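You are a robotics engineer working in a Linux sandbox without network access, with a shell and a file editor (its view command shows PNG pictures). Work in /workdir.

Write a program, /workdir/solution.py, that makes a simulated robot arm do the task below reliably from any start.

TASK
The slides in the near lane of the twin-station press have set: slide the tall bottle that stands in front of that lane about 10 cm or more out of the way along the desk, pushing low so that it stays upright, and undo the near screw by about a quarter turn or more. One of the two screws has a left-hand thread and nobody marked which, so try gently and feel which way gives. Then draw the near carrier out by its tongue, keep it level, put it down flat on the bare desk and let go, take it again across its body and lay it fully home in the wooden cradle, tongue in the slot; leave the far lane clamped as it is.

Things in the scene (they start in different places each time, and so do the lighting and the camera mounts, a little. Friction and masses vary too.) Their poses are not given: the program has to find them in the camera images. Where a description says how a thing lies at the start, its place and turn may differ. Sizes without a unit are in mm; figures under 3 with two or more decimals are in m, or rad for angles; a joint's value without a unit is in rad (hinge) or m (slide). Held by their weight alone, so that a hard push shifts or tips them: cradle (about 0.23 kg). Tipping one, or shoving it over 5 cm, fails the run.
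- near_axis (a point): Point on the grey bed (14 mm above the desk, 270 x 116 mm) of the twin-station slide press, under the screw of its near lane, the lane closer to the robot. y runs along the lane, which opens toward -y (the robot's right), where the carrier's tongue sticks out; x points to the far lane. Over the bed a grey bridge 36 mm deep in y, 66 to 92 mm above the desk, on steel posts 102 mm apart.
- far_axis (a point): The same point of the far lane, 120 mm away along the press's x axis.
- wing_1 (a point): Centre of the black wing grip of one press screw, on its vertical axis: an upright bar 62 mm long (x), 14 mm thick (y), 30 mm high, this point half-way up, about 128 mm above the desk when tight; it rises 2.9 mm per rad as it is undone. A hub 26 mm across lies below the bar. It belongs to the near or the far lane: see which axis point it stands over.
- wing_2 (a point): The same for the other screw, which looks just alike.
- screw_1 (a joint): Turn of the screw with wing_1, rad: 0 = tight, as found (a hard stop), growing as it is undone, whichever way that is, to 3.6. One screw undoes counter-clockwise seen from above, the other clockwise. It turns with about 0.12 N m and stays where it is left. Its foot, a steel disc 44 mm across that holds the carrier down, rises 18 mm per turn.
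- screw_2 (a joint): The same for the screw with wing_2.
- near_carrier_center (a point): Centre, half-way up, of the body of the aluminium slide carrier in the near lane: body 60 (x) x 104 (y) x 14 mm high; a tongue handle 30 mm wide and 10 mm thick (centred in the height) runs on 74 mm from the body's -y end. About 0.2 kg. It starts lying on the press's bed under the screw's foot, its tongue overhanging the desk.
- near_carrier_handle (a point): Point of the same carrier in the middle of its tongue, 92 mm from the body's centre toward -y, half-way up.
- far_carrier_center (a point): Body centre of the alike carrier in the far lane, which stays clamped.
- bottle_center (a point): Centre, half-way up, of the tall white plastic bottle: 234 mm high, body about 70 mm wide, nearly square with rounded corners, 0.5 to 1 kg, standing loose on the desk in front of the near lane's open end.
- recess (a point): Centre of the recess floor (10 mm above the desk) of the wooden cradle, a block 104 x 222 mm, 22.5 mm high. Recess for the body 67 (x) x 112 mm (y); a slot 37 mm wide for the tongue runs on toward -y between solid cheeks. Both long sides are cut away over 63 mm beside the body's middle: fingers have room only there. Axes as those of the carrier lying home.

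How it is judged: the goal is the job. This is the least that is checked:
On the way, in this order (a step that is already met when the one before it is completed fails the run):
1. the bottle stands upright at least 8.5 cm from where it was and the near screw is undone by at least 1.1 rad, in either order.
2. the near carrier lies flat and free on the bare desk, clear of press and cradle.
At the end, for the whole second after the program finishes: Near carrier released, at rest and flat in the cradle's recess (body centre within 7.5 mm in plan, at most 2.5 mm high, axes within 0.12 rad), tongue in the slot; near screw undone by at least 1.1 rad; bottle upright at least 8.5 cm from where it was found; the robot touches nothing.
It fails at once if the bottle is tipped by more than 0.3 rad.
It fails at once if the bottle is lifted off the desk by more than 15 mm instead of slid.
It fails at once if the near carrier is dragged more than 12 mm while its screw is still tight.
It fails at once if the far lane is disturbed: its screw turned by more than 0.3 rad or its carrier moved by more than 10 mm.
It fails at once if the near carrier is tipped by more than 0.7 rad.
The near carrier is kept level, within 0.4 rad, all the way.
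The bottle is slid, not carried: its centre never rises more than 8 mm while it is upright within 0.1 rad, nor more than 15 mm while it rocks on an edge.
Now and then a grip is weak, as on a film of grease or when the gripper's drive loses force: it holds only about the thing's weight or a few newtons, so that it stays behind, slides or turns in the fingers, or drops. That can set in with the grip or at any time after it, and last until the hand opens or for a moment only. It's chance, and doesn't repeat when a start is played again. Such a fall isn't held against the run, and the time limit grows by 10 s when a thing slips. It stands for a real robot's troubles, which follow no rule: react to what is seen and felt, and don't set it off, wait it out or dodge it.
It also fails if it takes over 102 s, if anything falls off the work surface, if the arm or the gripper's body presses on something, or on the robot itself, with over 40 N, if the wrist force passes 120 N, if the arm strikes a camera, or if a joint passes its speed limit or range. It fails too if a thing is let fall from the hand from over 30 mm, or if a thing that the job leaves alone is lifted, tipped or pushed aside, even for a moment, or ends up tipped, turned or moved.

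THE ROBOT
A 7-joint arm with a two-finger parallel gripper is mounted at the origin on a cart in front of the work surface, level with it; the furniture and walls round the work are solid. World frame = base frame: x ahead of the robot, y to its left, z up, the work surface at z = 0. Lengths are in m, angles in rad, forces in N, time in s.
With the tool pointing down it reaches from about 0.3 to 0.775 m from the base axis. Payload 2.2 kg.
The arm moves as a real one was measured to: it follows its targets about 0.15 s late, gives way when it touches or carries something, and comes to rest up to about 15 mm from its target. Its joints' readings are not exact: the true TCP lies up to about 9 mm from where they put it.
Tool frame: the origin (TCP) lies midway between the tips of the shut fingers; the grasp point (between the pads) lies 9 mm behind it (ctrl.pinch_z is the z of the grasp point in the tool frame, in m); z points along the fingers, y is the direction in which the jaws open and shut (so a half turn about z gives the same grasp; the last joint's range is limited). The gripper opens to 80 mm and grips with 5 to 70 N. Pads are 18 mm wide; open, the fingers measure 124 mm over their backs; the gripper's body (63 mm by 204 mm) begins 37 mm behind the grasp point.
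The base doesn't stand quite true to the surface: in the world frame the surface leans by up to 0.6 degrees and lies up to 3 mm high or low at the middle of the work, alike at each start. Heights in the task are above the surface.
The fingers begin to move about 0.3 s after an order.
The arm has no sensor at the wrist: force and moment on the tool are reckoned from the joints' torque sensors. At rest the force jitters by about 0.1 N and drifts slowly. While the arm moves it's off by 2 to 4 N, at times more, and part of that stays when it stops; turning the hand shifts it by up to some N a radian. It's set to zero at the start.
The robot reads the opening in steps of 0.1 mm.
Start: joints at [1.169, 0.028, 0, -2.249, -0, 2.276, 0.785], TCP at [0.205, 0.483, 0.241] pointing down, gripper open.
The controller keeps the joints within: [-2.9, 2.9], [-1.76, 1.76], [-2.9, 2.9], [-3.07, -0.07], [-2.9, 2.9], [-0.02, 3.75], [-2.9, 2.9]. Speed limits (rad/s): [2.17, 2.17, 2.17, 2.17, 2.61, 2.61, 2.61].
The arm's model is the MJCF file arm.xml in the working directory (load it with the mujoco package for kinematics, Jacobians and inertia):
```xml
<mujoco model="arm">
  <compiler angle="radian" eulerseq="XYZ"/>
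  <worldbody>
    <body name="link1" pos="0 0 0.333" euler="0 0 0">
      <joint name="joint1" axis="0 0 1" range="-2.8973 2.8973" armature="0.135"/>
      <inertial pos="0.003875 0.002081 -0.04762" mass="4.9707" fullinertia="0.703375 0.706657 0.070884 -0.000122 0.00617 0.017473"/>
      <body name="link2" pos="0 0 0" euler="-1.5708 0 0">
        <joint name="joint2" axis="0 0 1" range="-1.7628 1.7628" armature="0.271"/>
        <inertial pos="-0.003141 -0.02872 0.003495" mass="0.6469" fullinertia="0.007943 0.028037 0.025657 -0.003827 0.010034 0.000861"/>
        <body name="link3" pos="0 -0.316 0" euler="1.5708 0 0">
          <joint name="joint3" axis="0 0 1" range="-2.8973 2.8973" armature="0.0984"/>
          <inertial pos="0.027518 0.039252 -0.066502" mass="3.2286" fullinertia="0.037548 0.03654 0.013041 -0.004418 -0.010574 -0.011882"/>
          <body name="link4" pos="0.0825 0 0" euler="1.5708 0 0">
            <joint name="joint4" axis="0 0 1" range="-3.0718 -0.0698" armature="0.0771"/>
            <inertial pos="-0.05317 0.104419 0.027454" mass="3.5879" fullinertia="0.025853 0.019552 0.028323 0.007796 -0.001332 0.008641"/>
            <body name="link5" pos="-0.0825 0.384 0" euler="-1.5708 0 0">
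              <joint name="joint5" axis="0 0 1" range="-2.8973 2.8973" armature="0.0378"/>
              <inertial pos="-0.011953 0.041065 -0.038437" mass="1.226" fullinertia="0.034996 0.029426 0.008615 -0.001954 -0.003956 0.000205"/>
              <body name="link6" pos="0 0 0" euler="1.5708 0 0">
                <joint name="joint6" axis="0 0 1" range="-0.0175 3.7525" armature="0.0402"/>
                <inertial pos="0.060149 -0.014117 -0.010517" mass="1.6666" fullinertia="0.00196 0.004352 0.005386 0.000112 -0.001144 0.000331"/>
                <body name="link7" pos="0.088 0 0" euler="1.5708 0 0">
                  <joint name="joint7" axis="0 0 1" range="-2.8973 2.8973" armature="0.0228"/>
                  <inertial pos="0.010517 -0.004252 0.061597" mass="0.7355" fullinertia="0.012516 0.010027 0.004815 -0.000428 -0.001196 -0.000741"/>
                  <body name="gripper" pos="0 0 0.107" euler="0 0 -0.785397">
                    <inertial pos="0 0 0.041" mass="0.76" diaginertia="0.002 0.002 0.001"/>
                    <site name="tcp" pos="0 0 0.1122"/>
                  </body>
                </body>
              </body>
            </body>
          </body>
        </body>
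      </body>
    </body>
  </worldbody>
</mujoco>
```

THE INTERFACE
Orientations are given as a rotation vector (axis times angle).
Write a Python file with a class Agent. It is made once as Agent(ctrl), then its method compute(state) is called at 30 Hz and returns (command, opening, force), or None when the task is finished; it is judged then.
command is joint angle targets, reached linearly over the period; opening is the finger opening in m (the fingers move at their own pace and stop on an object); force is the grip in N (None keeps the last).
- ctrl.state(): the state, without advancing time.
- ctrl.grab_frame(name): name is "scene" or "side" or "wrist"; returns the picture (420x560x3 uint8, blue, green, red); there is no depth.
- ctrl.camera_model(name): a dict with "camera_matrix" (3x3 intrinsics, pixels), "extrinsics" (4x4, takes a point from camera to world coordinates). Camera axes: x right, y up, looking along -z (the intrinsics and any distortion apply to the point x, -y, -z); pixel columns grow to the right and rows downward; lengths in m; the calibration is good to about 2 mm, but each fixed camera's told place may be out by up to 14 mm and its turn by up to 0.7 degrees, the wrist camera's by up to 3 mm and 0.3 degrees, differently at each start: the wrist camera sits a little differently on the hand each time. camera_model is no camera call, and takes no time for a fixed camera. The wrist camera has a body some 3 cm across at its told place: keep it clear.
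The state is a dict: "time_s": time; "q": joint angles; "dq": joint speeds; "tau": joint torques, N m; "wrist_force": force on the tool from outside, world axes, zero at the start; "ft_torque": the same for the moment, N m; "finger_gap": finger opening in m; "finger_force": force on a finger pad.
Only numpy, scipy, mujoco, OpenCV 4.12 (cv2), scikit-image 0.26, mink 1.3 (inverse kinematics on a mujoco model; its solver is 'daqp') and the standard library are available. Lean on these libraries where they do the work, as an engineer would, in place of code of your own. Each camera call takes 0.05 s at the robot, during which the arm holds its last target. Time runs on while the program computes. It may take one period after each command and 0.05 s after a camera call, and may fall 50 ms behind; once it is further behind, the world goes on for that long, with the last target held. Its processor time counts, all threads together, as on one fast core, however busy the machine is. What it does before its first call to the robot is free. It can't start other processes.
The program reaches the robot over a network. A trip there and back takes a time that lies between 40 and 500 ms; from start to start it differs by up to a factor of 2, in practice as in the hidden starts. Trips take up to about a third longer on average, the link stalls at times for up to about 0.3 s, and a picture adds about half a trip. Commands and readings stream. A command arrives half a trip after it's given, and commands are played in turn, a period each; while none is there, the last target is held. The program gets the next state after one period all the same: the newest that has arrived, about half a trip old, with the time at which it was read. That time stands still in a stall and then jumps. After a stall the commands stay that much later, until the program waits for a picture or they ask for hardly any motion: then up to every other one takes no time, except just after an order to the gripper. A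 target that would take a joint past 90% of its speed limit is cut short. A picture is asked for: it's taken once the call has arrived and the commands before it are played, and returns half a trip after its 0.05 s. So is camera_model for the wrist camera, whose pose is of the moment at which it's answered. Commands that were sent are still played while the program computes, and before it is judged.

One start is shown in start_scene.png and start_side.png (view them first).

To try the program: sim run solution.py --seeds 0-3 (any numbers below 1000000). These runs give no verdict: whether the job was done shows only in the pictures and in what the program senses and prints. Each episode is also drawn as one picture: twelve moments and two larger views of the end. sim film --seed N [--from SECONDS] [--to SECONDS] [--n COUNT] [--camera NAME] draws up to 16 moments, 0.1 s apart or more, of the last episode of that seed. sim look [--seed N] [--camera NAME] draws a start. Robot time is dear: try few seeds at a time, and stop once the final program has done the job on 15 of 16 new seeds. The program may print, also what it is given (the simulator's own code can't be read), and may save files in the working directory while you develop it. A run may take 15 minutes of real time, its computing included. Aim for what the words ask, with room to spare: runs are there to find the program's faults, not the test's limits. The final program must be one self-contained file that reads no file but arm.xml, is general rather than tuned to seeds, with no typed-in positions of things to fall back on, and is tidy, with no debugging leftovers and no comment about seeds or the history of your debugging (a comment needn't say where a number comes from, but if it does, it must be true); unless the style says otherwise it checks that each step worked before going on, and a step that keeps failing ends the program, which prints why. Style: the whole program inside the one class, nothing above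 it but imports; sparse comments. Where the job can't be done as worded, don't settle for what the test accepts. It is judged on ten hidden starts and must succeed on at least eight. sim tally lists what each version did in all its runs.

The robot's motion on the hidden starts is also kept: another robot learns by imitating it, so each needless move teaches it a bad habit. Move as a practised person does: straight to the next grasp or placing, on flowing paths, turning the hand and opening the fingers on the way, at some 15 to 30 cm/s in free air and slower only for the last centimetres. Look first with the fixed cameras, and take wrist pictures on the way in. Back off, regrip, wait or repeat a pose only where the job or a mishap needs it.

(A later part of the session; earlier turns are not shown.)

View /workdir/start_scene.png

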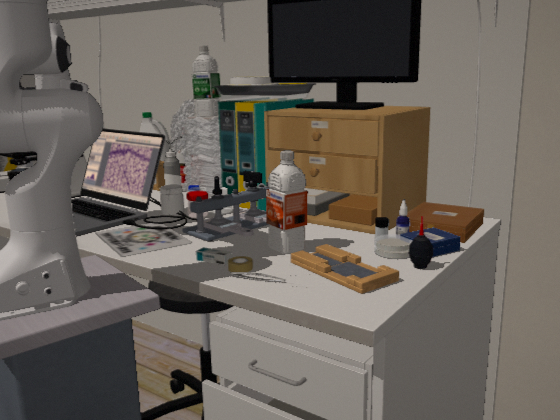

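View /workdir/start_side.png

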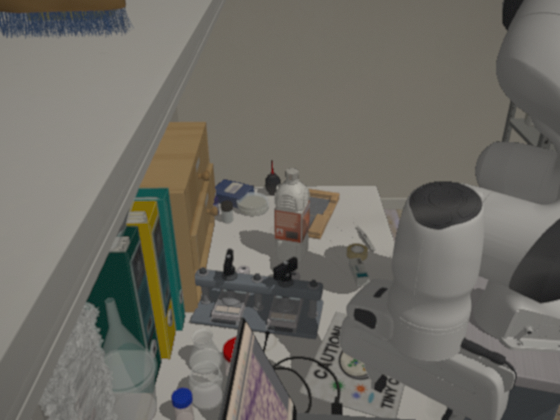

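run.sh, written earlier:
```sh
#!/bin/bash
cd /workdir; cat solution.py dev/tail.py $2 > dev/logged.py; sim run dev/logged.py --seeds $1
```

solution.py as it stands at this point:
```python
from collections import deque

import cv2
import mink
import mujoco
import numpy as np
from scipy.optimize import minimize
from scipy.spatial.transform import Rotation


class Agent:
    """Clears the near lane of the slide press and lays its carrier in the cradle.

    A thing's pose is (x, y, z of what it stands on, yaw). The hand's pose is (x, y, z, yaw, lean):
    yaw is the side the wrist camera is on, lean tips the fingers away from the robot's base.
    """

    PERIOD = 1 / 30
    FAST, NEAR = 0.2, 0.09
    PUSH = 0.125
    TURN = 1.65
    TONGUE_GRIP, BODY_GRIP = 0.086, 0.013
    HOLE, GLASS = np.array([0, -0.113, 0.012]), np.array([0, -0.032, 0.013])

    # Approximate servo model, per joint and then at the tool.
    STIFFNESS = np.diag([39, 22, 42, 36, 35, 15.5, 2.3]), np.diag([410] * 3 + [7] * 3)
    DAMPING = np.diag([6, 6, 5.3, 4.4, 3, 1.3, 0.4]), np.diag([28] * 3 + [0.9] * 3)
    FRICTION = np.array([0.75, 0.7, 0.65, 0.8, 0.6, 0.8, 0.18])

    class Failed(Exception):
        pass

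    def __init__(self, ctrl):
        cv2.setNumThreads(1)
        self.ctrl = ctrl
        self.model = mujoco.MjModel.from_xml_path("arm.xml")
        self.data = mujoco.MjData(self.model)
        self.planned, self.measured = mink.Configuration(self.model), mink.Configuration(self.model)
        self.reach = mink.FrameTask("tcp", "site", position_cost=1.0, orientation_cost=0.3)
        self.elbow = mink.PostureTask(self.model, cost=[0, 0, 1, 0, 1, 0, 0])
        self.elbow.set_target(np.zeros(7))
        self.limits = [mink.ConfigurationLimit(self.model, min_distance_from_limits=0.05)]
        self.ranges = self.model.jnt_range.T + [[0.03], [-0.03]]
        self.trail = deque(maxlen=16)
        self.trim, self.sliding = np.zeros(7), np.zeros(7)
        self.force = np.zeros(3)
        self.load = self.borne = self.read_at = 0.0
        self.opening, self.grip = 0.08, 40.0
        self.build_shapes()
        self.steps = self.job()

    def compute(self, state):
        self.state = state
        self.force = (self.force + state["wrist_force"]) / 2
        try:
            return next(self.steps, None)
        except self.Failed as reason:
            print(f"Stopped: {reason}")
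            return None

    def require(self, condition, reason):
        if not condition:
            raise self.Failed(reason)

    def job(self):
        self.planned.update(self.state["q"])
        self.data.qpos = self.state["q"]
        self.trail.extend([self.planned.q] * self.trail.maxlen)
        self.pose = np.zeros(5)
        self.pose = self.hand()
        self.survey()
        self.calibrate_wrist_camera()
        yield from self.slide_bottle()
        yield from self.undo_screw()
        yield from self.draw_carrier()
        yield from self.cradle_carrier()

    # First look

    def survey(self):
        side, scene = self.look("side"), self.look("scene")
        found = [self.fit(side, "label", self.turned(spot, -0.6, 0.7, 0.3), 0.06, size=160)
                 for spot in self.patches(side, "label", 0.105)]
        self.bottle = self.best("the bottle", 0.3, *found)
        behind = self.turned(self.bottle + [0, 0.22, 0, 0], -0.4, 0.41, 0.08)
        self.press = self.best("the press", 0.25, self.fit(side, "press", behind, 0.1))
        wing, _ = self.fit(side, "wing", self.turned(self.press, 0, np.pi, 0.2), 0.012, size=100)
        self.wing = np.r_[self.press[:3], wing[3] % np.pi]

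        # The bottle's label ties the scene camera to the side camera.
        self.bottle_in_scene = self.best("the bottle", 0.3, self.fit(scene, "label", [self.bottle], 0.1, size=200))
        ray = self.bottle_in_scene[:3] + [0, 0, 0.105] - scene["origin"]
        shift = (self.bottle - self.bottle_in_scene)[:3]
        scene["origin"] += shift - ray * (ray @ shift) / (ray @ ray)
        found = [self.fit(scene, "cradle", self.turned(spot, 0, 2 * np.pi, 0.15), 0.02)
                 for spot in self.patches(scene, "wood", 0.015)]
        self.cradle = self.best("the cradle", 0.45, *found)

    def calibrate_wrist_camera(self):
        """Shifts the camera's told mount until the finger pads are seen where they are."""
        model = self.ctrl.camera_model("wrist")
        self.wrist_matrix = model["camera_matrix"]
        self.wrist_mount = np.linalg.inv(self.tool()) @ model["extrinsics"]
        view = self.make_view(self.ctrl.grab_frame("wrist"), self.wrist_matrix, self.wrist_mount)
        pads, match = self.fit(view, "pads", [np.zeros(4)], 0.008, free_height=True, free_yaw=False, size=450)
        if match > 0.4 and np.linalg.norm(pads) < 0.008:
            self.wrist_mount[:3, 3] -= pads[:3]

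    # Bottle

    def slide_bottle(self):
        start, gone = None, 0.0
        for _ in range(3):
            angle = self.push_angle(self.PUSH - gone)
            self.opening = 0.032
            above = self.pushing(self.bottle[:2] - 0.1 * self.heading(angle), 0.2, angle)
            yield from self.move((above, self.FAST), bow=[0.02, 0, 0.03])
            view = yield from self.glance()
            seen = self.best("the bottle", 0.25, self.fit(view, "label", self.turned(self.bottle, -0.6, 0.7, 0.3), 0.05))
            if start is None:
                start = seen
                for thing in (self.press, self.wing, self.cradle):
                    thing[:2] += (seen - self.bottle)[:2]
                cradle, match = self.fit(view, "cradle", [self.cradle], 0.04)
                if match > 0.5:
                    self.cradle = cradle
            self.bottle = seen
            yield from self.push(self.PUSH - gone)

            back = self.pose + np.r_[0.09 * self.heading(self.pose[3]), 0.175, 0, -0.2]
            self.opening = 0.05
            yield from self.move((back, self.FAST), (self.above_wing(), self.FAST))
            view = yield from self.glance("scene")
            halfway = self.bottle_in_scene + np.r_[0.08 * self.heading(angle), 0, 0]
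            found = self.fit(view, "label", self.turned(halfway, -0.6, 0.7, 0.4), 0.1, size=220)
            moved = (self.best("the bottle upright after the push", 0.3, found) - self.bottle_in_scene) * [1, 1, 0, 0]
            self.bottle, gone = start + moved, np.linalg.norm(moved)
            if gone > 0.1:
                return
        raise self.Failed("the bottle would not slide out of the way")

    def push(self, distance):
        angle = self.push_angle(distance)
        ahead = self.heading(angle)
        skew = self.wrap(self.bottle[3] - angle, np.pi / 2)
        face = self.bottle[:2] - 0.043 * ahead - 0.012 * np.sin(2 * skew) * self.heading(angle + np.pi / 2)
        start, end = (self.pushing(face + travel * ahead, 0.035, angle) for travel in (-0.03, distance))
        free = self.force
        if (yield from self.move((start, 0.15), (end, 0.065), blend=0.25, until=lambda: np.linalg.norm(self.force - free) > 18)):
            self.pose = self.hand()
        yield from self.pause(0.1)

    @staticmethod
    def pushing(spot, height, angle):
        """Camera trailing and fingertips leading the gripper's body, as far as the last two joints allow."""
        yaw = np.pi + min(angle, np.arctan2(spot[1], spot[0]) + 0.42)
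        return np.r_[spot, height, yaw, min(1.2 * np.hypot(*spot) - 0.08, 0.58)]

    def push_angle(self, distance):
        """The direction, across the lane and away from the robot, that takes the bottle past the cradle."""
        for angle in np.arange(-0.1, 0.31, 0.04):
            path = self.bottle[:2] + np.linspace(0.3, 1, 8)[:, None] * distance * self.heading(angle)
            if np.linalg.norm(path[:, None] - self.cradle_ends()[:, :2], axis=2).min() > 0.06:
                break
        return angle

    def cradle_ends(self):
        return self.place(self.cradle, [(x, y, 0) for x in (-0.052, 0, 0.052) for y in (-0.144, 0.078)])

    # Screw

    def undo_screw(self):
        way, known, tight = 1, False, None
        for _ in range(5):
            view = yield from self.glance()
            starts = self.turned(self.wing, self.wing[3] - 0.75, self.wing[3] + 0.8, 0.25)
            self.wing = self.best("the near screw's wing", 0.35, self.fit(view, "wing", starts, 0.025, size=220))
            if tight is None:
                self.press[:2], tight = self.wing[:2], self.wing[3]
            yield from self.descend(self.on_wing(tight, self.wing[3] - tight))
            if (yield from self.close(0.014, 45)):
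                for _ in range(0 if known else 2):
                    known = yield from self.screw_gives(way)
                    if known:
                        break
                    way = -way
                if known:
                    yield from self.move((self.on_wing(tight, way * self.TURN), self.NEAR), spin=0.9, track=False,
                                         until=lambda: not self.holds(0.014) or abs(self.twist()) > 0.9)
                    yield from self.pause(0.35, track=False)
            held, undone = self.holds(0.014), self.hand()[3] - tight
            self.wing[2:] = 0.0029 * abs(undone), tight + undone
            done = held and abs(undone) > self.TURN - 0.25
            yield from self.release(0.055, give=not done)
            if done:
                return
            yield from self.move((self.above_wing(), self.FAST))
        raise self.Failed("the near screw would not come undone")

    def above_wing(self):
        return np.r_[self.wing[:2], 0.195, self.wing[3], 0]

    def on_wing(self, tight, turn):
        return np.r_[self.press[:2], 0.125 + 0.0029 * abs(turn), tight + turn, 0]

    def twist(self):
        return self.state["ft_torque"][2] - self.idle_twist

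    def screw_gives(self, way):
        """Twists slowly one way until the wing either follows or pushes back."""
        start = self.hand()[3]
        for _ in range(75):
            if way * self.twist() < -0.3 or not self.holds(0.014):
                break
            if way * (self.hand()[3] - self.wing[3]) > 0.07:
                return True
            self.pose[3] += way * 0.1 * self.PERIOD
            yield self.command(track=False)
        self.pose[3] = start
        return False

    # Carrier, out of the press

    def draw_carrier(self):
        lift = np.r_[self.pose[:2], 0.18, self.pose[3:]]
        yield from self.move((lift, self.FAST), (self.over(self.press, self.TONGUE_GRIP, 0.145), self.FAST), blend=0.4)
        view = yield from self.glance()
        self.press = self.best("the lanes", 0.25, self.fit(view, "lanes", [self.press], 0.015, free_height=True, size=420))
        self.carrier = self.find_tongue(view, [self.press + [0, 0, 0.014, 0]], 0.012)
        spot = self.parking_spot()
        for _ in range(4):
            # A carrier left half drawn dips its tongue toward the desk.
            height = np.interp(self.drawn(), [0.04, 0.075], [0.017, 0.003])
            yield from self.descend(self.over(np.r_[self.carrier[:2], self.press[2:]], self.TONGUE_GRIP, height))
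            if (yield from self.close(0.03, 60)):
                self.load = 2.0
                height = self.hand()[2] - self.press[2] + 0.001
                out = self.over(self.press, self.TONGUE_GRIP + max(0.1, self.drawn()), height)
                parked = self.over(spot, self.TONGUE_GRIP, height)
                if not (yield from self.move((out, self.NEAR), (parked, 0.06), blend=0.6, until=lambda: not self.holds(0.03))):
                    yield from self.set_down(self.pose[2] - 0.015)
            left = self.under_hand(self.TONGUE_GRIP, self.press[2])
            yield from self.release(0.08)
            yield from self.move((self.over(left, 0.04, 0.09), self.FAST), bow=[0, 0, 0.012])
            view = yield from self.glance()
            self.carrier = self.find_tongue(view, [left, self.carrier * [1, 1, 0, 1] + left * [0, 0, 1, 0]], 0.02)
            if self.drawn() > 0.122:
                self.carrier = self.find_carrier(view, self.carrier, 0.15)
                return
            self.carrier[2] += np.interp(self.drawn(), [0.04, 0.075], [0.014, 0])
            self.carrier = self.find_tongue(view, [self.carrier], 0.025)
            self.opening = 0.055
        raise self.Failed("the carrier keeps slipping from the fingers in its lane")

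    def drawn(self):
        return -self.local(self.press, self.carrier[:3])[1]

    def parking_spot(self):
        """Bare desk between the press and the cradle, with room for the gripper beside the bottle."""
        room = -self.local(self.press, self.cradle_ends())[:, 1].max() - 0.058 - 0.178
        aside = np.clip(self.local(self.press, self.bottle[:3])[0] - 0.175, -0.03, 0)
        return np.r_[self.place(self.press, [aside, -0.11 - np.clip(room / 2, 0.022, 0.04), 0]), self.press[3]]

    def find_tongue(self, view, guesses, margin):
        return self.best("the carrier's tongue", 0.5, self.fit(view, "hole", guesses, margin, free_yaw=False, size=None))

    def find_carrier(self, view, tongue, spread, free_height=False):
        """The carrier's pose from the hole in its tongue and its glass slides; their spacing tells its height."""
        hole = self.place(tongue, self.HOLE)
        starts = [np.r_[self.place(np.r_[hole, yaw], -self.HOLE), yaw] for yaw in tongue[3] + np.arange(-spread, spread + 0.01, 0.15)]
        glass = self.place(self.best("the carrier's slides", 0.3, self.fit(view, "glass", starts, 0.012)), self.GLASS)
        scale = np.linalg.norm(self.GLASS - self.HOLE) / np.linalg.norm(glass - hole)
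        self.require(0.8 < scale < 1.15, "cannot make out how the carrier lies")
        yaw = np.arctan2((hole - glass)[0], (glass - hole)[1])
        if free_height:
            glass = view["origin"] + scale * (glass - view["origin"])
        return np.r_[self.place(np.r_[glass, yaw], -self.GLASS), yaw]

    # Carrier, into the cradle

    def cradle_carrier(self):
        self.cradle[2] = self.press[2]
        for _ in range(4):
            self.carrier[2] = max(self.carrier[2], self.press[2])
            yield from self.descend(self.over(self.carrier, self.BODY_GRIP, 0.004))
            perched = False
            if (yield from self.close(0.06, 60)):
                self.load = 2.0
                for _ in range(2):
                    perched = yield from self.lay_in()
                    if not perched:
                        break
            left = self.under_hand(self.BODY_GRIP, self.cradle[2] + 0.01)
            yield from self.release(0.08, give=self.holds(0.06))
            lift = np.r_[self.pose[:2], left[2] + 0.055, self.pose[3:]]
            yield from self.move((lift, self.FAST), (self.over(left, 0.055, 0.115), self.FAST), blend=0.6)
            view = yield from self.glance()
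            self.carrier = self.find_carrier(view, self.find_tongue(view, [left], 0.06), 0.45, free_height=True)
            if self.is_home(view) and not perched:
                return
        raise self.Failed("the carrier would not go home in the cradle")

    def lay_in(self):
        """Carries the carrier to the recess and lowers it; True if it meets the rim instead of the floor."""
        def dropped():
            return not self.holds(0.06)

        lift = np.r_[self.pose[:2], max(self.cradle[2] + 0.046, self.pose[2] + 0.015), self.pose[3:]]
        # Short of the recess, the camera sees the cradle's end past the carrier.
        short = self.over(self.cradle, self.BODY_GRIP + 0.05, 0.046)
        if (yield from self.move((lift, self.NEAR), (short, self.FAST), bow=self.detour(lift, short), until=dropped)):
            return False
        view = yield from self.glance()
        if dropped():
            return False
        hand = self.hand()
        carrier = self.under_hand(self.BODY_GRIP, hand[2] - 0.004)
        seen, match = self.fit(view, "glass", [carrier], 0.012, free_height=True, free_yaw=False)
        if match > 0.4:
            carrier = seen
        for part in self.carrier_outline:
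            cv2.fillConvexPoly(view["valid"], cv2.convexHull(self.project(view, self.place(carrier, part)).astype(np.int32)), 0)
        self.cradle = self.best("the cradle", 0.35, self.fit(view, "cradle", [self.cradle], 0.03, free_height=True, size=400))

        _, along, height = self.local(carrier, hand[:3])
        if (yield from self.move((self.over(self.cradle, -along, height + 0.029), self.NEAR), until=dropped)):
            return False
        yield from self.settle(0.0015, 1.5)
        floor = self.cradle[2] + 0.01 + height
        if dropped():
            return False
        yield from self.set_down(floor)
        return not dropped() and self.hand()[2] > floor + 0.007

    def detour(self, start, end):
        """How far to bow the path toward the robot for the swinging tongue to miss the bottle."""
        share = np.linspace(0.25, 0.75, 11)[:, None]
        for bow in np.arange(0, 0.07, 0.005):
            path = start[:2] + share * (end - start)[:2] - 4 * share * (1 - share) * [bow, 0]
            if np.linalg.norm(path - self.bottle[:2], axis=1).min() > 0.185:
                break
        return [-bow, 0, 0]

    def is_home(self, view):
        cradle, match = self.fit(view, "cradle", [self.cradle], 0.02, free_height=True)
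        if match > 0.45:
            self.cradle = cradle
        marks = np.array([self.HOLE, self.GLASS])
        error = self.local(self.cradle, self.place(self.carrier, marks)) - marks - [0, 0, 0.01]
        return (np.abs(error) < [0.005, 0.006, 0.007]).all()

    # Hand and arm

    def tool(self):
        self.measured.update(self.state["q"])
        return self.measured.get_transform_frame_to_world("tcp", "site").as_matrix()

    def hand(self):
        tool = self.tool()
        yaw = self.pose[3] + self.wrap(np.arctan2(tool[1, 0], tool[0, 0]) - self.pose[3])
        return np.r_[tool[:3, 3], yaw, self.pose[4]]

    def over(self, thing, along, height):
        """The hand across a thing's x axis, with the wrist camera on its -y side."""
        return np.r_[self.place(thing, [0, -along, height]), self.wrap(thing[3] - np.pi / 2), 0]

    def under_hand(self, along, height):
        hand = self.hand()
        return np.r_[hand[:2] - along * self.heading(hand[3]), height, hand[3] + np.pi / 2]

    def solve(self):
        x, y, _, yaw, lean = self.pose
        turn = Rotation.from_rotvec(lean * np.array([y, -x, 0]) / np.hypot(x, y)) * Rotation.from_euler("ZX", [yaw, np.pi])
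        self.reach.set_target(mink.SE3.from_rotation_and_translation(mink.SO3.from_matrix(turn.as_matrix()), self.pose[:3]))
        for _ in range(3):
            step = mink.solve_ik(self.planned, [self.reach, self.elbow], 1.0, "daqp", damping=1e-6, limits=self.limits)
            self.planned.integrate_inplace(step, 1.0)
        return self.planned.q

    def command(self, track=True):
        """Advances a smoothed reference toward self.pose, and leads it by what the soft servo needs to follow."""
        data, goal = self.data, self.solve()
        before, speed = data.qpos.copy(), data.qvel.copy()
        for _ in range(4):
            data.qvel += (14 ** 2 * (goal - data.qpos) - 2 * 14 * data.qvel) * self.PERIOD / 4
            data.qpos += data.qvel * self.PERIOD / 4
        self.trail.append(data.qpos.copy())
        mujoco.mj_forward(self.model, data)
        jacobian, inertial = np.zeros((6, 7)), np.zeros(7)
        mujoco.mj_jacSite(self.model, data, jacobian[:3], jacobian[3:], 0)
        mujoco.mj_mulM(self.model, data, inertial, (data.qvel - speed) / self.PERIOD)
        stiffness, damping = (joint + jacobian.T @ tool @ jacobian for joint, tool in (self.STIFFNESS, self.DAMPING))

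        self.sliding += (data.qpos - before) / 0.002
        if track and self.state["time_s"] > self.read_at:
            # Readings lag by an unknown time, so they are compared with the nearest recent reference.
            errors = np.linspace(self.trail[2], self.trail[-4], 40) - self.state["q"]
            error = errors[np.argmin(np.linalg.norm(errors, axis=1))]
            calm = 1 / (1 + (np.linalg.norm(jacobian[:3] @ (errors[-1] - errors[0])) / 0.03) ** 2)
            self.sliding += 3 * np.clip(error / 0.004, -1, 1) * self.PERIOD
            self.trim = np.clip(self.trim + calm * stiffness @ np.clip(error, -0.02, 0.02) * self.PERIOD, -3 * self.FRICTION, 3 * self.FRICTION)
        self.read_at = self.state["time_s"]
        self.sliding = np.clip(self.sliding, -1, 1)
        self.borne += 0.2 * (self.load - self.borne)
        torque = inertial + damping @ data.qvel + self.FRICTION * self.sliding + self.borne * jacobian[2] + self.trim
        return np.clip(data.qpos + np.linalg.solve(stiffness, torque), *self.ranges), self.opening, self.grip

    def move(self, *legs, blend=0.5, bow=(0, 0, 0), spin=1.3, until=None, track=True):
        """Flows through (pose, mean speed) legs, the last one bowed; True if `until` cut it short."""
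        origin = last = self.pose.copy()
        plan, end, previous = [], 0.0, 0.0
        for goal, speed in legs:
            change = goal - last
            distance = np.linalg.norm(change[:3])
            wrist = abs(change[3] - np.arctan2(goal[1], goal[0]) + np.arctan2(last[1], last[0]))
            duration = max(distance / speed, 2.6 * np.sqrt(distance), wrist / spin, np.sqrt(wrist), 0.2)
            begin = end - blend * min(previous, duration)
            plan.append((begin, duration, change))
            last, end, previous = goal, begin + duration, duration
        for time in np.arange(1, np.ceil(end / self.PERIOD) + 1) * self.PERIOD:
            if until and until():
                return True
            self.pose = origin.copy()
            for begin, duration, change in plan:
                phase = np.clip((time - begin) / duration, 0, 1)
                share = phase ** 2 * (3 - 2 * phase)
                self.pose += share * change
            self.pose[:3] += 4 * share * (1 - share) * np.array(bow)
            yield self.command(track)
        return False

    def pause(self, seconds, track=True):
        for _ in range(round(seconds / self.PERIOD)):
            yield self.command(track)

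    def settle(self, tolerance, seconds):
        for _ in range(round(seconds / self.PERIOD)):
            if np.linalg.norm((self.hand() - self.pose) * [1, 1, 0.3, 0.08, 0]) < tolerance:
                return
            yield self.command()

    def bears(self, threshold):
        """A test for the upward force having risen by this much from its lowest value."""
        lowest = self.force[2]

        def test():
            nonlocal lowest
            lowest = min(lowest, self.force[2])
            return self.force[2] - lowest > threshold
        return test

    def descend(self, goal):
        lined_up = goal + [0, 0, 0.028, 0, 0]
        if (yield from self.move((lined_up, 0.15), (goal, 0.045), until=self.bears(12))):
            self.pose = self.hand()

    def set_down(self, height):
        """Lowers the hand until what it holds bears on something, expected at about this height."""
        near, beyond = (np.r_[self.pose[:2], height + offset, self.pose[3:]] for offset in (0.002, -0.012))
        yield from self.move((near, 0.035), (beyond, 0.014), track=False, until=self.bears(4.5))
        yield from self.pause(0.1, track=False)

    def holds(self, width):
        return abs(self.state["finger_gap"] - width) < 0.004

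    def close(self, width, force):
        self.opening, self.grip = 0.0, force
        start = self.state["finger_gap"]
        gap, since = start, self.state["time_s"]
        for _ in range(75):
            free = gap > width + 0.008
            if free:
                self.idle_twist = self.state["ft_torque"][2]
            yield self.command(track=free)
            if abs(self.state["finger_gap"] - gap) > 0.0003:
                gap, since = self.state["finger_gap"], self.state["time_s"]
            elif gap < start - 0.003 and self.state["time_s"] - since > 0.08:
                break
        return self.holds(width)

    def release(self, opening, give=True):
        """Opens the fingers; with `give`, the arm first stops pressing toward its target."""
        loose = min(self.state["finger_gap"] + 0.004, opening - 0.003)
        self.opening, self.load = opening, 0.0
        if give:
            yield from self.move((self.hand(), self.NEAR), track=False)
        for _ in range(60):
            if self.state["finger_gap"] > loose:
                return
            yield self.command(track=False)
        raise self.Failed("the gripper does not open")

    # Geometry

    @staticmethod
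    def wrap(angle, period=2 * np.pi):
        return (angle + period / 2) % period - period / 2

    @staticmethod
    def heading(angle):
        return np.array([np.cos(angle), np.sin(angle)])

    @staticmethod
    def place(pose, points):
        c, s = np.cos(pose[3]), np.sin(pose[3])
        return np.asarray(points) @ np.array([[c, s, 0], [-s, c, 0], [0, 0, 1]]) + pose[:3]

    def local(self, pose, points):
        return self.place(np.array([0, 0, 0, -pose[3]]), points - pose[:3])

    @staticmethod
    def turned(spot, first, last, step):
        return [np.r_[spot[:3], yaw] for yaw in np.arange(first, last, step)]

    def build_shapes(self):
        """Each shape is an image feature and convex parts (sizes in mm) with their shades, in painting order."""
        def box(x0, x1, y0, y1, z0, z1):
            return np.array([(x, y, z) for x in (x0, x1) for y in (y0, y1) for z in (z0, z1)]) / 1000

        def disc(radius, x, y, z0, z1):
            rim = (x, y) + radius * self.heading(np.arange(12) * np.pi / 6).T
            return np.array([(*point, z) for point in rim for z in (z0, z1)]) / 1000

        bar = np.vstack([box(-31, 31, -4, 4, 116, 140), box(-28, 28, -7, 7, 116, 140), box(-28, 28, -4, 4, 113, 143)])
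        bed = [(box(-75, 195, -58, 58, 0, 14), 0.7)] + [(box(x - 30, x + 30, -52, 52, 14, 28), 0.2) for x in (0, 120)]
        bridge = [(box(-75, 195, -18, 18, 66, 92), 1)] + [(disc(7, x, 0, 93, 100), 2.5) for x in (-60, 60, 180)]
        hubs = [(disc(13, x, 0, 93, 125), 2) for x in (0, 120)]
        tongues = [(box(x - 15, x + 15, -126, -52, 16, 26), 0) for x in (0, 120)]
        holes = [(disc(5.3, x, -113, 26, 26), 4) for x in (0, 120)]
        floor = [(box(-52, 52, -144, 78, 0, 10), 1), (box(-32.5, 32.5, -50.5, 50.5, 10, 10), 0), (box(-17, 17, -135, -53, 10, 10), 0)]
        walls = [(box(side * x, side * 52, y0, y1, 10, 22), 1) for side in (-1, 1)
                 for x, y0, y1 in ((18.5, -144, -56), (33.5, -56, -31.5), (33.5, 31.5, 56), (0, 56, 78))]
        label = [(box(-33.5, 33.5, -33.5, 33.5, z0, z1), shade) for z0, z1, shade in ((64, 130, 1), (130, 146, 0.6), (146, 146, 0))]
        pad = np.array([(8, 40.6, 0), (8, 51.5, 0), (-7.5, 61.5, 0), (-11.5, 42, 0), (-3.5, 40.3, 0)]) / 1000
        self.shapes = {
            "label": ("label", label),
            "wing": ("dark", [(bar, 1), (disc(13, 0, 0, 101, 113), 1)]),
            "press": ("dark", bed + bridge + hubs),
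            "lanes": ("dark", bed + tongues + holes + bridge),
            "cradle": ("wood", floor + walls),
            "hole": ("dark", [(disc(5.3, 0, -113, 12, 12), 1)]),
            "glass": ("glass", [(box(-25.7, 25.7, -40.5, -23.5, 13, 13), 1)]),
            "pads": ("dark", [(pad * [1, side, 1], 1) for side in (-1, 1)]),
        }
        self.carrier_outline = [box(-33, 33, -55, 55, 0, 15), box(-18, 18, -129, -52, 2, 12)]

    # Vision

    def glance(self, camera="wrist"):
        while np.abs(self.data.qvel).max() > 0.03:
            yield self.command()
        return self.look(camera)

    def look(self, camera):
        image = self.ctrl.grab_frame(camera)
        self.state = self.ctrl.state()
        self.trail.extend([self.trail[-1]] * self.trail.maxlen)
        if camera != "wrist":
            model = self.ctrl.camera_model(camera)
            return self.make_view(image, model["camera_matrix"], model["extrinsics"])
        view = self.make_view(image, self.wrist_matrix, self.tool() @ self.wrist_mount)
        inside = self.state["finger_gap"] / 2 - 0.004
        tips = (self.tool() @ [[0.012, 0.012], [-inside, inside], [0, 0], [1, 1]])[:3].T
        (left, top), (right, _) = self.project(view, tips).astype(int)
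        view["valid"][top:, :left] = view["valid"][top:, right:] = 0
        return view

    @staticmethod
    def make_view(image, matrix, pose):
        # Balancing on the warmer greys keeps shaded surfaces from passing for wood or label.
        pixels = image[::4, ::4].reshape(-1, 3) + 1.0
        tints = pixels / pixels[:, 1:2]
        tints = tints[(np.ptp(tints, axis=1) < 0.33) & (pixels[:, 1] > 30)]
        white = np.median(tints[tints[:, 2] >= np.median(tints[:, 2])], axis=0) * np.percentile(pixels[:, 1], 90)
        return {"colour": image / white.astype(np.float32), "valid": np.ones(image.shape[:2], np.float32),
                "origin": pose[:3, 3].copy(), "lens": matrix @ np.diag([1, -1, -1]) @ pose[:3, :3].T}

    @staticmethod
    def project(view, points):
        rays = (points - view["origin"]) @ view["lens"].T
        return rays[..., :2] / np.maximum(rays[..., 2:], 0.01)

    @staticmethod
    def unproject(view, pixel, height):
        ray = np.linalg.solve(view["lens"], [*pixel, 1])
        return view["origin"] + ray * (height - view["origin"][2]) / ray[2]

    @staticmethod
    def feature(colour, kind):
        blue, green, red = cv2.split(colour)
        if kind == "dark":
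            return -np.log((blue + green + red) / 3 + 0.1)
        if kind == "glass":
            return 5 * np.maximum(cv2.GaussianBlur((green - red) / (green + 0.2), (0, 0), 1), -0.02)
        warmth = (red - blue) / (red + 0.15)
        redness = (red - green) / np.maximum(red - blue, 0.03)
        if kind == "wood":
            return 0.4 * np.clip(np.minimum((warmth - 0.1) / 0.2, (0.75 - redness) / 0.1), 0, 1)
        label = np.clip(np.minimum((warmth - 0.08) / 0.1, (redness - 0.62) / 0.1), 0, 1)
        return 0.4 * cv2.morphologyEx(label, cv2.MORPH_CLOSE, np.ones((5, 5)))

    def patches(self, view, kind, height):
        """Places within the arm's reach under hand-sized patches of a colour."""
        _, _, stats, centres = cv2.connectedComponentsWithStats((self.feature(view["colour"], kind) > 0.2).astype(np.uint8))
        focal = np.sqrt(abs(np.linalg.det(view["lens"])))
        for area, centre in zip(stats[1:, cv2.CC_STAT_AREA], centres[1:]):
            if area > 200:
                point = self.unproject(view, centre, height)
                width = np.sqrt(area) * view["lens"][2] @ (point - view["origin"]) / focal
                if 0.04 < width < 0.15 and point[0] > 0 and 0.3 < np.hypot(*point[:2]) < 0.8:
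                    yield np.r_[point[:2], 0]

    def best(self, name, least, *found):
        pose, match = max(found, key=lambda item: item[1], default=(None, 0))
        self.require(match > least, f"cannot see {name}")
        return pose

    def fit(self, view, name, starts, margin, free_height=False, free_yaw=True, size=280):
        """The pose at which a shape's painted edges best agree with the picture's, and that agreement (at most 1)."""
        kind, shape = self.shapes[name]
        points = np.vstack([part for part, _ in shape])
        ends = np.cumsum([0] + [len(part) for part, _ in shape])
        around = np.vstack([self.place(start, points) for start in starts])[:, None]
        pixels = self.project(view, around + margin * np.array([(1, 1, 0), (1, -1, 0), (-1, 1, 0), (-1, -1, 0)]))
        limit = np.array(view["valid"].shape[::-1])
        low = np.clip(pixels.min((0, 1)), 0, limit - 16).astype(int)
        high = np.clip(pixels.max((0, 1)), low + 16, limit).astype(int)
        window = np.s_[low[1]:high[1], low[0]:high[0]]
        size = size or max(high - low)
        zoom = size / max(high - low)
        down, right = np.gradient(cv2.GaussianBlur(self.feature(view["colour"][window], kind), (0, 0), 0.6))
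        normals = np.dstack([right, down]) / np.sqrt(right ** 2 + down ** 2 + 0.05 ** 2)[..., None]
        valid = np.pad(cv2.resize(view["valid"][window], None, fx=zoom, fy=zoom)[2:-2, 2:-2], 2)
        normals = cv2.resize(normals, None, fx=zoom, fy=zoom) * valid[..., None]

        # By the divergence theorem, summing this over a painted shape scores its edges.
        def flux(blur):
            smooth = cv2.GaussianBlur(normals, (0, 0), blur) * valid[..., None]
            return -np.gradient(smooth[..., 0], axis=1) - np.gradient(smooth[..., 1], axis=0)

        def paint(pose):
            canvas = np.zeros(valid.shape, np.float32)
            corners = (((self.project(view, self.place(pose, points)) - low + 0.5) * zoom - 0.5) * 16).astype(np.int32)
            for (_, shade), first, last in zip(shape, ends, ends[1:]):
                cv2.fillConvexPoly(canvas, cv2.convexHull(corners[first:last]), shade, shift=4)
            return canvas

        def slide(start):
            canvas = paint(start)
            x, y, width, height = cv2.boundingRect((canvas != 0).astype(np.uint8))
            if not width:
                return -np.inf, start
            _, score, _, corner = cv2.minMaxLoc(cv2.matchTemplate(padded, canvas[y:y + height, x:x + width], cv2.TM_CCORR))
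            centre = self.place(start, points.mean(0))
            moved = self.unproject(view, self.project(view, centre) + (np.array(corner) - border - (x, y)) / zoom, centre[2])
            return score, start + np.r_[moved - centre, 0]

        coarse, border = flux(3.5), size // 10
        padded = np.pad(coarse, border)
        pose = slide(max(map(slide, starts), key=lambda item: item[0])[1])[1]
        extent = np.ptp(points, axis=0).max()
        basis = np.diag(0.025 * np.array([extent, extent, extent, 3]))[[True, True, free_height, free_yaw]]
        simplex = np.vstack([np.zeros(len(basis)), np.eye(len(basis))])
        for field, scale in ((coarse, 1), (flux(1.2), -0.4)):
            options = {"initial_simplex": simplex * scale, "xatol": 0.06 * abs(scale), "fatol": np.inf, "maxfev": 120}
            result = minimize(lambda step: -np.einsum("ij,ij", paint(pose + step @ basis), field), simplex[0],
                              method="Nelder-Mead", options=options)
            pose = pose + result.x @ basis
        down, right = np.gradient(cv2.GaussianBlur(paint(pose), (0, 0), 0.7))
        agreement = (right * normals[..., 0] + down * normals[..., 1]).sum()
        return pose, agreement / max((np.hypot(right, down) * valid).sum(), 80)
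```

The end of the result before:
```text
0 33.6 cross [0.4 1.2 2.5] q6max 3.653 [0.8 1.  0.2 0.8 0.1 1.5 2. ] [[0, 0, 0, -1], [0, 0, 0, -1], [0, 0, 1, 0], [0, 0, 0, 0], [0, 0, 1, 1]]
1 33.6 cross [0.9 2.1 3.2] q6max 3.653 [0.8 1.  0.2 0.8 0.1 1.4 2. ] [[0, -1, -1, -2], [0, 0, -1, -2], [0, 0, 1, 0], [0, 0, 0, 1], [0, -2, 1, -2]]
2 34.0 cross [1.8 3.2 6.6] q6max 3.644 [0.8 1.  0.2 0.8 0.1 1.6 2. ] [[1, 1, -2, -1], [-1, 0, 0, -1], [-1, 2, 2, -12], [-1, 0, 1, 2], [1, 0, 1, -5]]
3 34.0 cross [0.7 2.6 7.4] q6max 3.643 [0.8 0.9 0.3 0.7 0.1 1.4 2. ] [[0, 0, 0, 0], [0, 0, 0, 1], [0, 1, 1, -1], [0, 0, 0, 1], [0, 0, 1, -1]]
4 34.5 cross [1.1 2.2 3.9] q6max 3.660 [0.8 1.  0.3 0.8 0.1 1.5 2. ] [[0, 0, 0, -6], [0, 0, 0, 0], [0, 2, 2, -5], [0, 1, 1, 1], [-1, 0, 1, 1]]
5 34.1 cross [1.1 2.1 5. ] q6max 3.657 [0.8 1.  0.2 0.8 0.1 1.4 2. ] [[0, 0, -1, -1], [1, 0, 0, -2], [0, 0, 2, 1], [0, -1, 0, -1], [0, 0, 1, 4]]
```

```bash
cd /workdir; python - <<'E'
s=open('solution.py').read()
a=s.index("        for part in self.carrier_outline:");b=s.index("\n        _, along, height")
s=s[:a]+'''        self.cradle = self.best("the cradle", 0.35, self.find_cradle(view, carrier))
'''+s[b:]
s=s.replace('''    def is_home(self, view):
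        cradle, match = self.fit(view, "cradle", [self.cradle], 0.02, free_height=True)
''','''    def find_cradle(self, view, carrier):
        for part in self.carrier_outline:
            cv2.fillConvexPoly(view["valid"], cv2.convexHull(self.project(view, self.place(carrier, part)).astype(np.int32)), 0)
        return self.fit(view, "cradle", [self.cradle], 0.03, free_height=True, size=400)

    def is_home(self, view):
        if np.linalg.norm((self.carrier - self.cradle)[:2]) > 0.04:
            return False
        cradle, match = self.find_cradle(view, self.carrier)
''')
open('solution.py','w').write(s)
E
dev/run.sh 1; dev/run.sh 3;  python dev/rep.py 1; cp pics/a.png pics/b.png; python dev/rep.py 2 0 100 9
```

View /workdir/pics/a.png

View /workdir/pics/b.png

```text
seed 1: ran (16.87 s, 0.14 s of it while the program computed)
  peaks (forces smoothed over 0.04 s; joint_speed as a share of its limit): {'wrist_N': 4.53, 'joint_speed': 0.74}
  printed:
    Traceback (most recent call last):
      File "/workdir/dev/logged.py", line 718, in compute
        try: r=super().compute(st)
               ~~~~~~~~~~~~~~~^^^^
      File "/workdir/dev/logged.py", line 56, in compute
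        return next(self.steps, None)
      File "/workdir/dev/logged.py", line 74, in job
        yield from self.undo_screw()
      File "/workdir/dev/logged.py", line 194, in undo_screw
        yield from self.release(0.055, give=not done)
                   ~~~~~~~~~~~~^^^^^^^^^^^^^^^^^^^^^^
    TypeError: Agent.release() got an unexpected keyword argument 'give'
    
    saved r 1
seed 1 drawn, picture: /workdir/pics/film_15_1.png
1 run
seed 3: ran (18.26 s, 0.17 s of it while the program computed)
  peaks (forces smoothed over 0.04 s; joint_speed as a share of its limit): {'wrist_N': 5.25, 'joint_speed': 0.74}
  printed:
    Traceback (most recent call last):
      File "/workdir/dev/logged.py", line 718, in compute
        try: r=super().compute(st)
               ~~~~~~~~~~~~~~~^^^^
      File "/workdir/dev/logged.py", line 56, in compute
        return next(self.steps, None)
      File "/workdir/dev/logged.py", line 74, in job
        yield from self.undo_screw()
      File "/workdir/dev/logged.py", line 194, in undo_screw
        yield from self.release(0.055, give=not done)
                   ~~~~~~~~~~~~^^^^^^^^^^^^^^^^^^^^^^
    TypeError: Agent.release() got an unexpected keyword argument 'give'
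    
    saved r 2
seed 3 drawn, picture: /workdir/pics/film_16_3.png
1 run
0.3 fit 0 label [0.51, -0.0811, 0.0, 0.4561] d [0.0103, -0.0306, 0.0, 0.4561] q 0.7 cpu 0.01
0.3 fit 0 press [0.4562, 0.1319, 0.0, 0.1] d [-0.0538, -0.0069, 0.0, 0.1] q 0.55 cpu 0.03
0.3 fit 0 wing [0.4561, 0.1351, 0.0, 1.6876] d [-0.0002, 0.0031, 0.0, 0.0876] q 0.89 cpu 0.01
0.3 fit 1 label [0.5216, -0.0771, 0.0, 0.4087] d [0.0116, 0.0041, 0.0, -0.0474] q 0.71 cpu 0.01
0.3 fit 1 cradle [0.4939, -0.3686, 0.0, 2.97] d [0.0095, -0.0095, 0.0, -0.18] q 0.83 cpu 0.07
0.3 fit 2 pads [-0.0037, -0.0007, -0.0009, 0.0] d [-0.0037, -0.0007, -0.0009, 0.0] q 0.57 cpu 0.02
0.3 angle -0.1
4.1 fit 3 label [0.5113, -0.0805, 0.0, 0.4833] d [0.0014, 0.0007, 0.0, 0.4833] q 0.55 cpu 0.02
4.1 fit 3 cradle [0.4987, -0.3792, 0.0, 2.9898] d [0.0034, -0.0112, 0.0, 0.0198] q 0.76 cpu 0.02
4.1 angle -0.1
10.0 fit 4 label [0.6417, -0.1071, 0.0, -0.0908] d [0.0405, -0.0221, 0.0, -0.2908] q 0.72 cpu 0.01
10.1 fit 5 wing [0.4593, 0.1308, 0.0, 1.6819] d [0.0017, -0.0018, -0.0, -0.0057] q 0.84 cpu 0.02
12.0 close 0.014 True 0.0138 err [0.0006, 0.0006, -0.0018, -0.0019, 0.0]
12.3 gives 1 False
13.4 gives -1 True
0.4 fit 0 label [0.5053, -0.148, -0.0, 0.3095] d [0.0105, -0.0331, -0.0, 0.3095] q 0.74 cpu 0.01
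0.4 fit 0 press [0.4566, 0.0815, -0.0, 0.0315] d [-0.0487, 0.0094, 0.0, 0.0315] q 0.59 cpu 0.03
0.4 fit 0 wing [0.4553, 0.0829, -0.0, 1.6125] d [-0.0013, 0.0014, 0.0, 0.0125] q 0.86 cpu 0.01
0.4 fit 1 label [0.4846, -0.138, -0.0, 0.3939] d [-0.0207, 0.0099, 0.0, 0.0844] q 0.73 cpu 0.01
0.4 fit 1 cradle [0.7431, -0.0014, 0.0, 4.1282] d [0.1061, -0.0636, 0.0, 0.9782] q 0.18 cpu 0.06
0.4 fit 1 cradle [0.5044, -0.3318, 0.0, 2.9149] d [0.0078, -0.0072, 0.0, -0.2351] q 0.78 cpu 0.06
0.4 fit 2 pads [-0.0021, 0.0016, -0.0016, 0.0] d [-0.0021, 0.0016, -0.0016, 0.0] q 0.58 cpu 0.01
0.4 angle 0.3
4.9 fit 3 label [0.498, -0.132, -0.0, 0.3402] d [-0.0073, 0.0159, 0.0, 0.3402] q 0.5 cpu 0.02
4.9 fit 3 cradle [0.4952, -0.3274, 0.0, 2.9226] d [-0.0019, -0.0115, 0.0, 0.0077] q 0.59 cpu 0.02
4.9 angle 0.14
11.1 fit 4 label [0.6057, -0.1261, -0.0, 0.0025] d [0.0446, -0.0118, 0.0, -0.1975] q 0.73 cpu 0.01
11.3 fit 5 wing [0.4497, 0.0886, -0.0, 1.5706] d [0.0005, -0.0088, -0.0, -0.0419] q 0.86 cpu 0.02
13.2 close 0.014 True 0.0138 err [0.001, 0.0001, -0.0019, -0.0007, 0.0]
13.7 gives 1 False
14.7 gives -1 True
0.00 slide_bottle/move [0.205 0.483 0.24  1.169] e [-0.1  0.2 -0.  -0.6] F [0. 0. 0.] t7 -0.07 gap 80.5 ff 0
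1.30 slide_bottle/move [0.205 0.483 0.24  1.169] e [ -7.4  17.1  -2.2 -51.5] F [-0.   0.   0.1] t7 -0.53 gap 80.5 ff 0
1.59 slide_bottle/move [0.214 0.471 0.24  1.215] e [ -15.6   46.1   -5.9 -129.2] F [-1.4 -0.1 -0.9] t7 -0.46 gap 68.8 ff 0
1.89 slide_bottle/move [0.23  0.434 0.247 1.324] e [ -23.9   69.    -3.5 -199.2] F [-0.3 -0.4 -2.4] t7 -0.52 gap 39.0 ff 0
2.19 slide_bottle/move [0.253 0.376 0.252 1.496] e [ -27.9   84.7   -1.  -248.9] F [-1.2 -0.1 -2.7] t7 -0.48 gap 32.0 ff 0
2.49 slide_bottle/move [0.28  0.303 0.255 1.713] e [ -29.4   94.     2.5 -278.2] F [-1.  -0.4 -2.7] t7 -0.45 gap 32.0 ff 0
2.79 slide_bottle/move [0.307 0.221 0.254 1.956] e [ -29.1   97.3    5.8 -292.3] F [-0.  -1.5 -0.9] t7 -0.46 gap 32.0 ff 0
3.09 slide_bottle/move [0.333 0.136 0.247 2.201] e [ -27.4   95.6    7.8 -298.6] F [-1.1 -1.1 -2.5] t7 -0.36 gap 32.0 ff 0
3.39 slide_bottle/move [0.354 0.052 0.238 2.44 ] e [ -25.2   89.     9.2 -291. ] F [-2.1 -0.9 -1.9] t7 -0.30 gap 32.0 ff 0
3.68 slide_bottle/move [ 0.373 -0.022  0.222  2.668] e [ -21.5   79.3    5.2 -257. ] F [-2.9 -1.9 -3.3] t7 -0.27 gap 32.0 ff 0
3.98 slide_bottle/move [ 0.391 -0.089  0.212  2.888] e [ -13.6   60.5    5.1 -180.1] F [-1.5 -0.  -2. ] t7 -0.39 gap 32.0 ff 0
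4.28 slide_bottle/move [ 0.401 -0.14   0.202  3.066] e [ -8.2  35.    1.  -79.1] F [-2.  -1.1 -1.7] t7 -0.36 gap 32.0 ff 0
4.59 slide_bottle/glance [ 0.407 -0.17   0.197  3.173] e [-2.6  7.3 -3.4 20.4] F [-2.2 -2.2 -1.1] t7 -0.37 gap 32.0 ff 0
5.15 slide_bottle/push/move [ 0.409 -0.177  0.197  3.197] e [-3.2 -3.6 20.3 33.2] F [-2.9  0.1 -1.6] t7 -0.47 gap 32.0 ff 0
5.44 slide_bottle/push/move [ 0.41  -0.175  0.176  3.202] e [ -7.8 -13.1  59.8  10.4] F [-1.  -1.3 -1. ] t7 -0.25 gap 32.0 ff 0
5.75 slide_bottle/push/move [ 0.417 -0.163  0.118  3.232] e [ -7.3 -12.5  61.   12.4] F [-0.3 -1.5 -0.8] t7 0.30 gap 32.0 ff 0
6.05 slide_bottle/push/move [ 0.423 -0.152  0.06   3.26 ] e [-11.1  -6.6  25.1  27.4] F [-1.8  0.5 -2.2] t7 0.48 gap 32.0 ff 0
6.33 slide_bottle/push/move [ 0.432 -0.146  0.036  3.274] e [-19.9  -3.3   0.8  35.7] F [-1.2 -0.8 -1.4] t7 0.54 gap 32.0 ff 0
6.64 slide_bottle/push/move [ 0.449 -0.143  0.034  3.283] e [-28.4  -3.7  -0.8  35.5] F [-2.   0.4 -0.2] t7 0.50 gap 32.0 ff 0
6.95 slide_bottle/push/move [ 0.473 -0.14   0.033  3.292] e [-32.9  -4.   -1.6  35.4] F [-5.3 -0.8 -1.2] t7 0.57 gap 32.0 ff 1
7.25 slide_bottle/push/move [ 0.501 -0.136  0.034  3.303] e [-33.4  -4.3  -1.2  37. ] F [-3.3 -2.3 -0.8] t7 0.58 gap 32.0 ff 1
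7.54 slide_bottle/push/move [ 0.529 -0.133  0.034  3.315] e [-29.7  -4.5  -0.9  41.1] F [-3.  -1.7 -1.4] t7 0.55 gap 32.0 ff 1
7.85 slide_bottle/push/move [ 0.55  -0.13   0.035  3.326] e [-24.3  -4.   -0.5  46.3] F [-3.6 -1.8 -1.5] t7 0.52 gap 32.0 ff 1
8.13 lide_bottle/push/pause [ 0.57  -0.127  0.035  3.336] e [-10.   -1.7  -0.3  54.6] F [-4.4 -2.4 -1.3] t7 0.62 gap 32.0 ff 1
8.44 slide_bottle/move [ 0.58  -0.126  0.035  3.342] e [  9.9   0.8 -18.6  60.4] F [-3.7 -2.3 -2. ] t7 0.54 gap 32.0 ff 1
8.73 slide_bottle/move [ 0.582 -0.126  0.042  3.342] e [ 41.5   5.1 -71.1  60. ] F [-2.7 -0.3 -5.2] t7 -0.03 gap 32.0 ff 0
9.04 slide_bottle/move [ 0.563 -0.132  0.101  3.336] e [ 57.8 -11.9 -75.1 161.7] F [-1.4 -1.1 -3.2] t7 -0.44 gap 49.6 ff 0
9.35 slide_bottle/move [ 0.524 -0.128  0.166  3.265] e [ 43.9 -51.9 -39.9 421.1] F [-2.8 -1.5 -2.8] t7 0.63 gap 50.0 ff 0
9.65 slide_bottle/move [ 0.492 -0.088  0.204  2.963] e [ 23.  -73.4   1.4 556.8] F [-1.7 -1.4 -1.6] t7 0.58 gap 50.0 ff 0
9.93 slide_bottle/move [ 0.477 -0.033  0.202  2.562] e [ 18.8 -79.1   3.5 583.4] F [-2.5 -1.1 -0.4] t7 0.51 gap 50.0 ff 0
10.25 slide_bottle/move [0.465 0.031 0.201 2.106] e [ 14.3 -56.5   5.8 425.3] F [-1.3 -2.5 -2.2] t7 0.49 gap 50.0 ff 0
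10.54 slide_bottle/glance [0.456 0.078 0.196 1.77 ] e [  7.  -19.5   1.  157.1] F [-0.5  0.5 -1.3] t7 0.37 gap 50.0 ff 0
11.41 ndo_screw/descend/move [0.451 0.099 0.196 1.613] e [1.9 2.2 4.5 4. ] F [-0.2 -0.9 -1.7] t7 0.54 gap 50.0 ff 0
11.72 ndo_screw/descend/move [0.451 0.099 0.192 1.61 ] e [ 1.2  8.7 35.  32.6] F [-0.8 -0.6 -0.8] t7 0.51 gap 50.0 ff 0
12.01 ndo_screw/descend/move [0.45  0.09  0.156 1.582] e [ 0.7  1.3 25.1 11.9] F [-0.7 -0.3 -2.3] t7 0.53 gap 50.0 ff 0
12.32 undo_screw/close [0.451 0.089 0.134 1.571] e [1.1 0.5 9.1 0.5] F [-0.2 -0.8 -2.2] t7 0.47 gap 50.0 ff 0
12.62 undo_screw/close [0.45  0.089 0.125 1.57 ] e [ 0.3  0.2  0.1 -0.2] F [-0.5 -0.2 -2.3] t7 0.49 gap 50.0 ff 0
12.91 undo_screw/close [0.449 0.089 0.123 1.57 ] e [-0.6 -0.  -2.  -0.3] F [-1.2 -0.1 -2.1] t7 0.46 gap 32.7 ff 0
13.21 undo_screw/screw_gives [0.451 0.089 0.123 1.57 ] e [ 1.   0.1 -1.9 -4. ] F [-2.9 -1.  -1. ] t7 0.42 gap 13.8 ff 45
13.52 undo_screw/screw_gives [0.451 0.089 0.123 1.57 ] e [  0.9   0.1  -1.9 -33.9] F [-2.1 -1.1 -3.2] t7 -0.38 gap 13.8 ff 45
13.81 undo_screw/screw_gives [0.451 0.089 0.123 1.586] e [ 1.   0.2 -1.9 35.7] F [-2.  -0.9 -3.1] t7 -0.92 gap 13.8 ff 45
14.12 undo_screw/screw_gives [0.451 0.089 0.123 1.557] e [ 1.   0.1 -1.9 37.3] F [-2.3 -0.1 -2.6] t7 0.66 gap 13.8 ff 45
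14.40 undo_screw/screw_gives [0.451 0.089 0.123 1.531] e [ 1.1  0.1 -1.8 41.5] F [-2.5 -0.6 -1.8] t7 0.68 gap 13.8 ff 45
14.71 undo_screw/screw_gives [0.451 0.089 0.123 1.501] e [ 1.   0.2 -1.7 41.2] F [-4.3  0.  -1.1] t7 0.73 gap 13.8 ff 45
15.01 undo_screw/move [0.451 0.089 0.123 1.472] e [  1.1   0.1  -2.  137.1] F [-5.1 -0.6 -0.1] t7 0.71 gap 13.8 ff 45
15.31 undo_screw/move [0.451 0.089 0.124 1.373] e [  1.1   0.1  -2.7 348.1] F [-5.  -0.4  0.5] t7 0.76 gap 13.8 ff 45
15.62 undo_screw/move [0.45  0.089 0.125 1.084] e [  0.7   0.3  -3.  454. ] F [-3.3 -0.7 -2. ] t7 0.61 gap 13.8 ff 45
15.91 undo_screw/move [0.45  0.089 0.126 0.712] e [  0.2   0.8  -3.1 461.6] F [-3.9 -1.9 -3.1] t7 0.52 gap 13.8 ff 45
16.22 undo_screw/move [0.449 0.09  0.127 0.316] e [ -0.5   1.5  -2.8 331.4] F [-5.  -1.1 -2.9] t7 0.51 gap 13.8 ff 45
16.51 undo_screw/pause [0.449 0.091 0.128 0.036] e [ -0.9   2.   -2.2 115.2] F [-5.  -0.3 -2.9] t7 0.45 gap 13.8 ff 45
```

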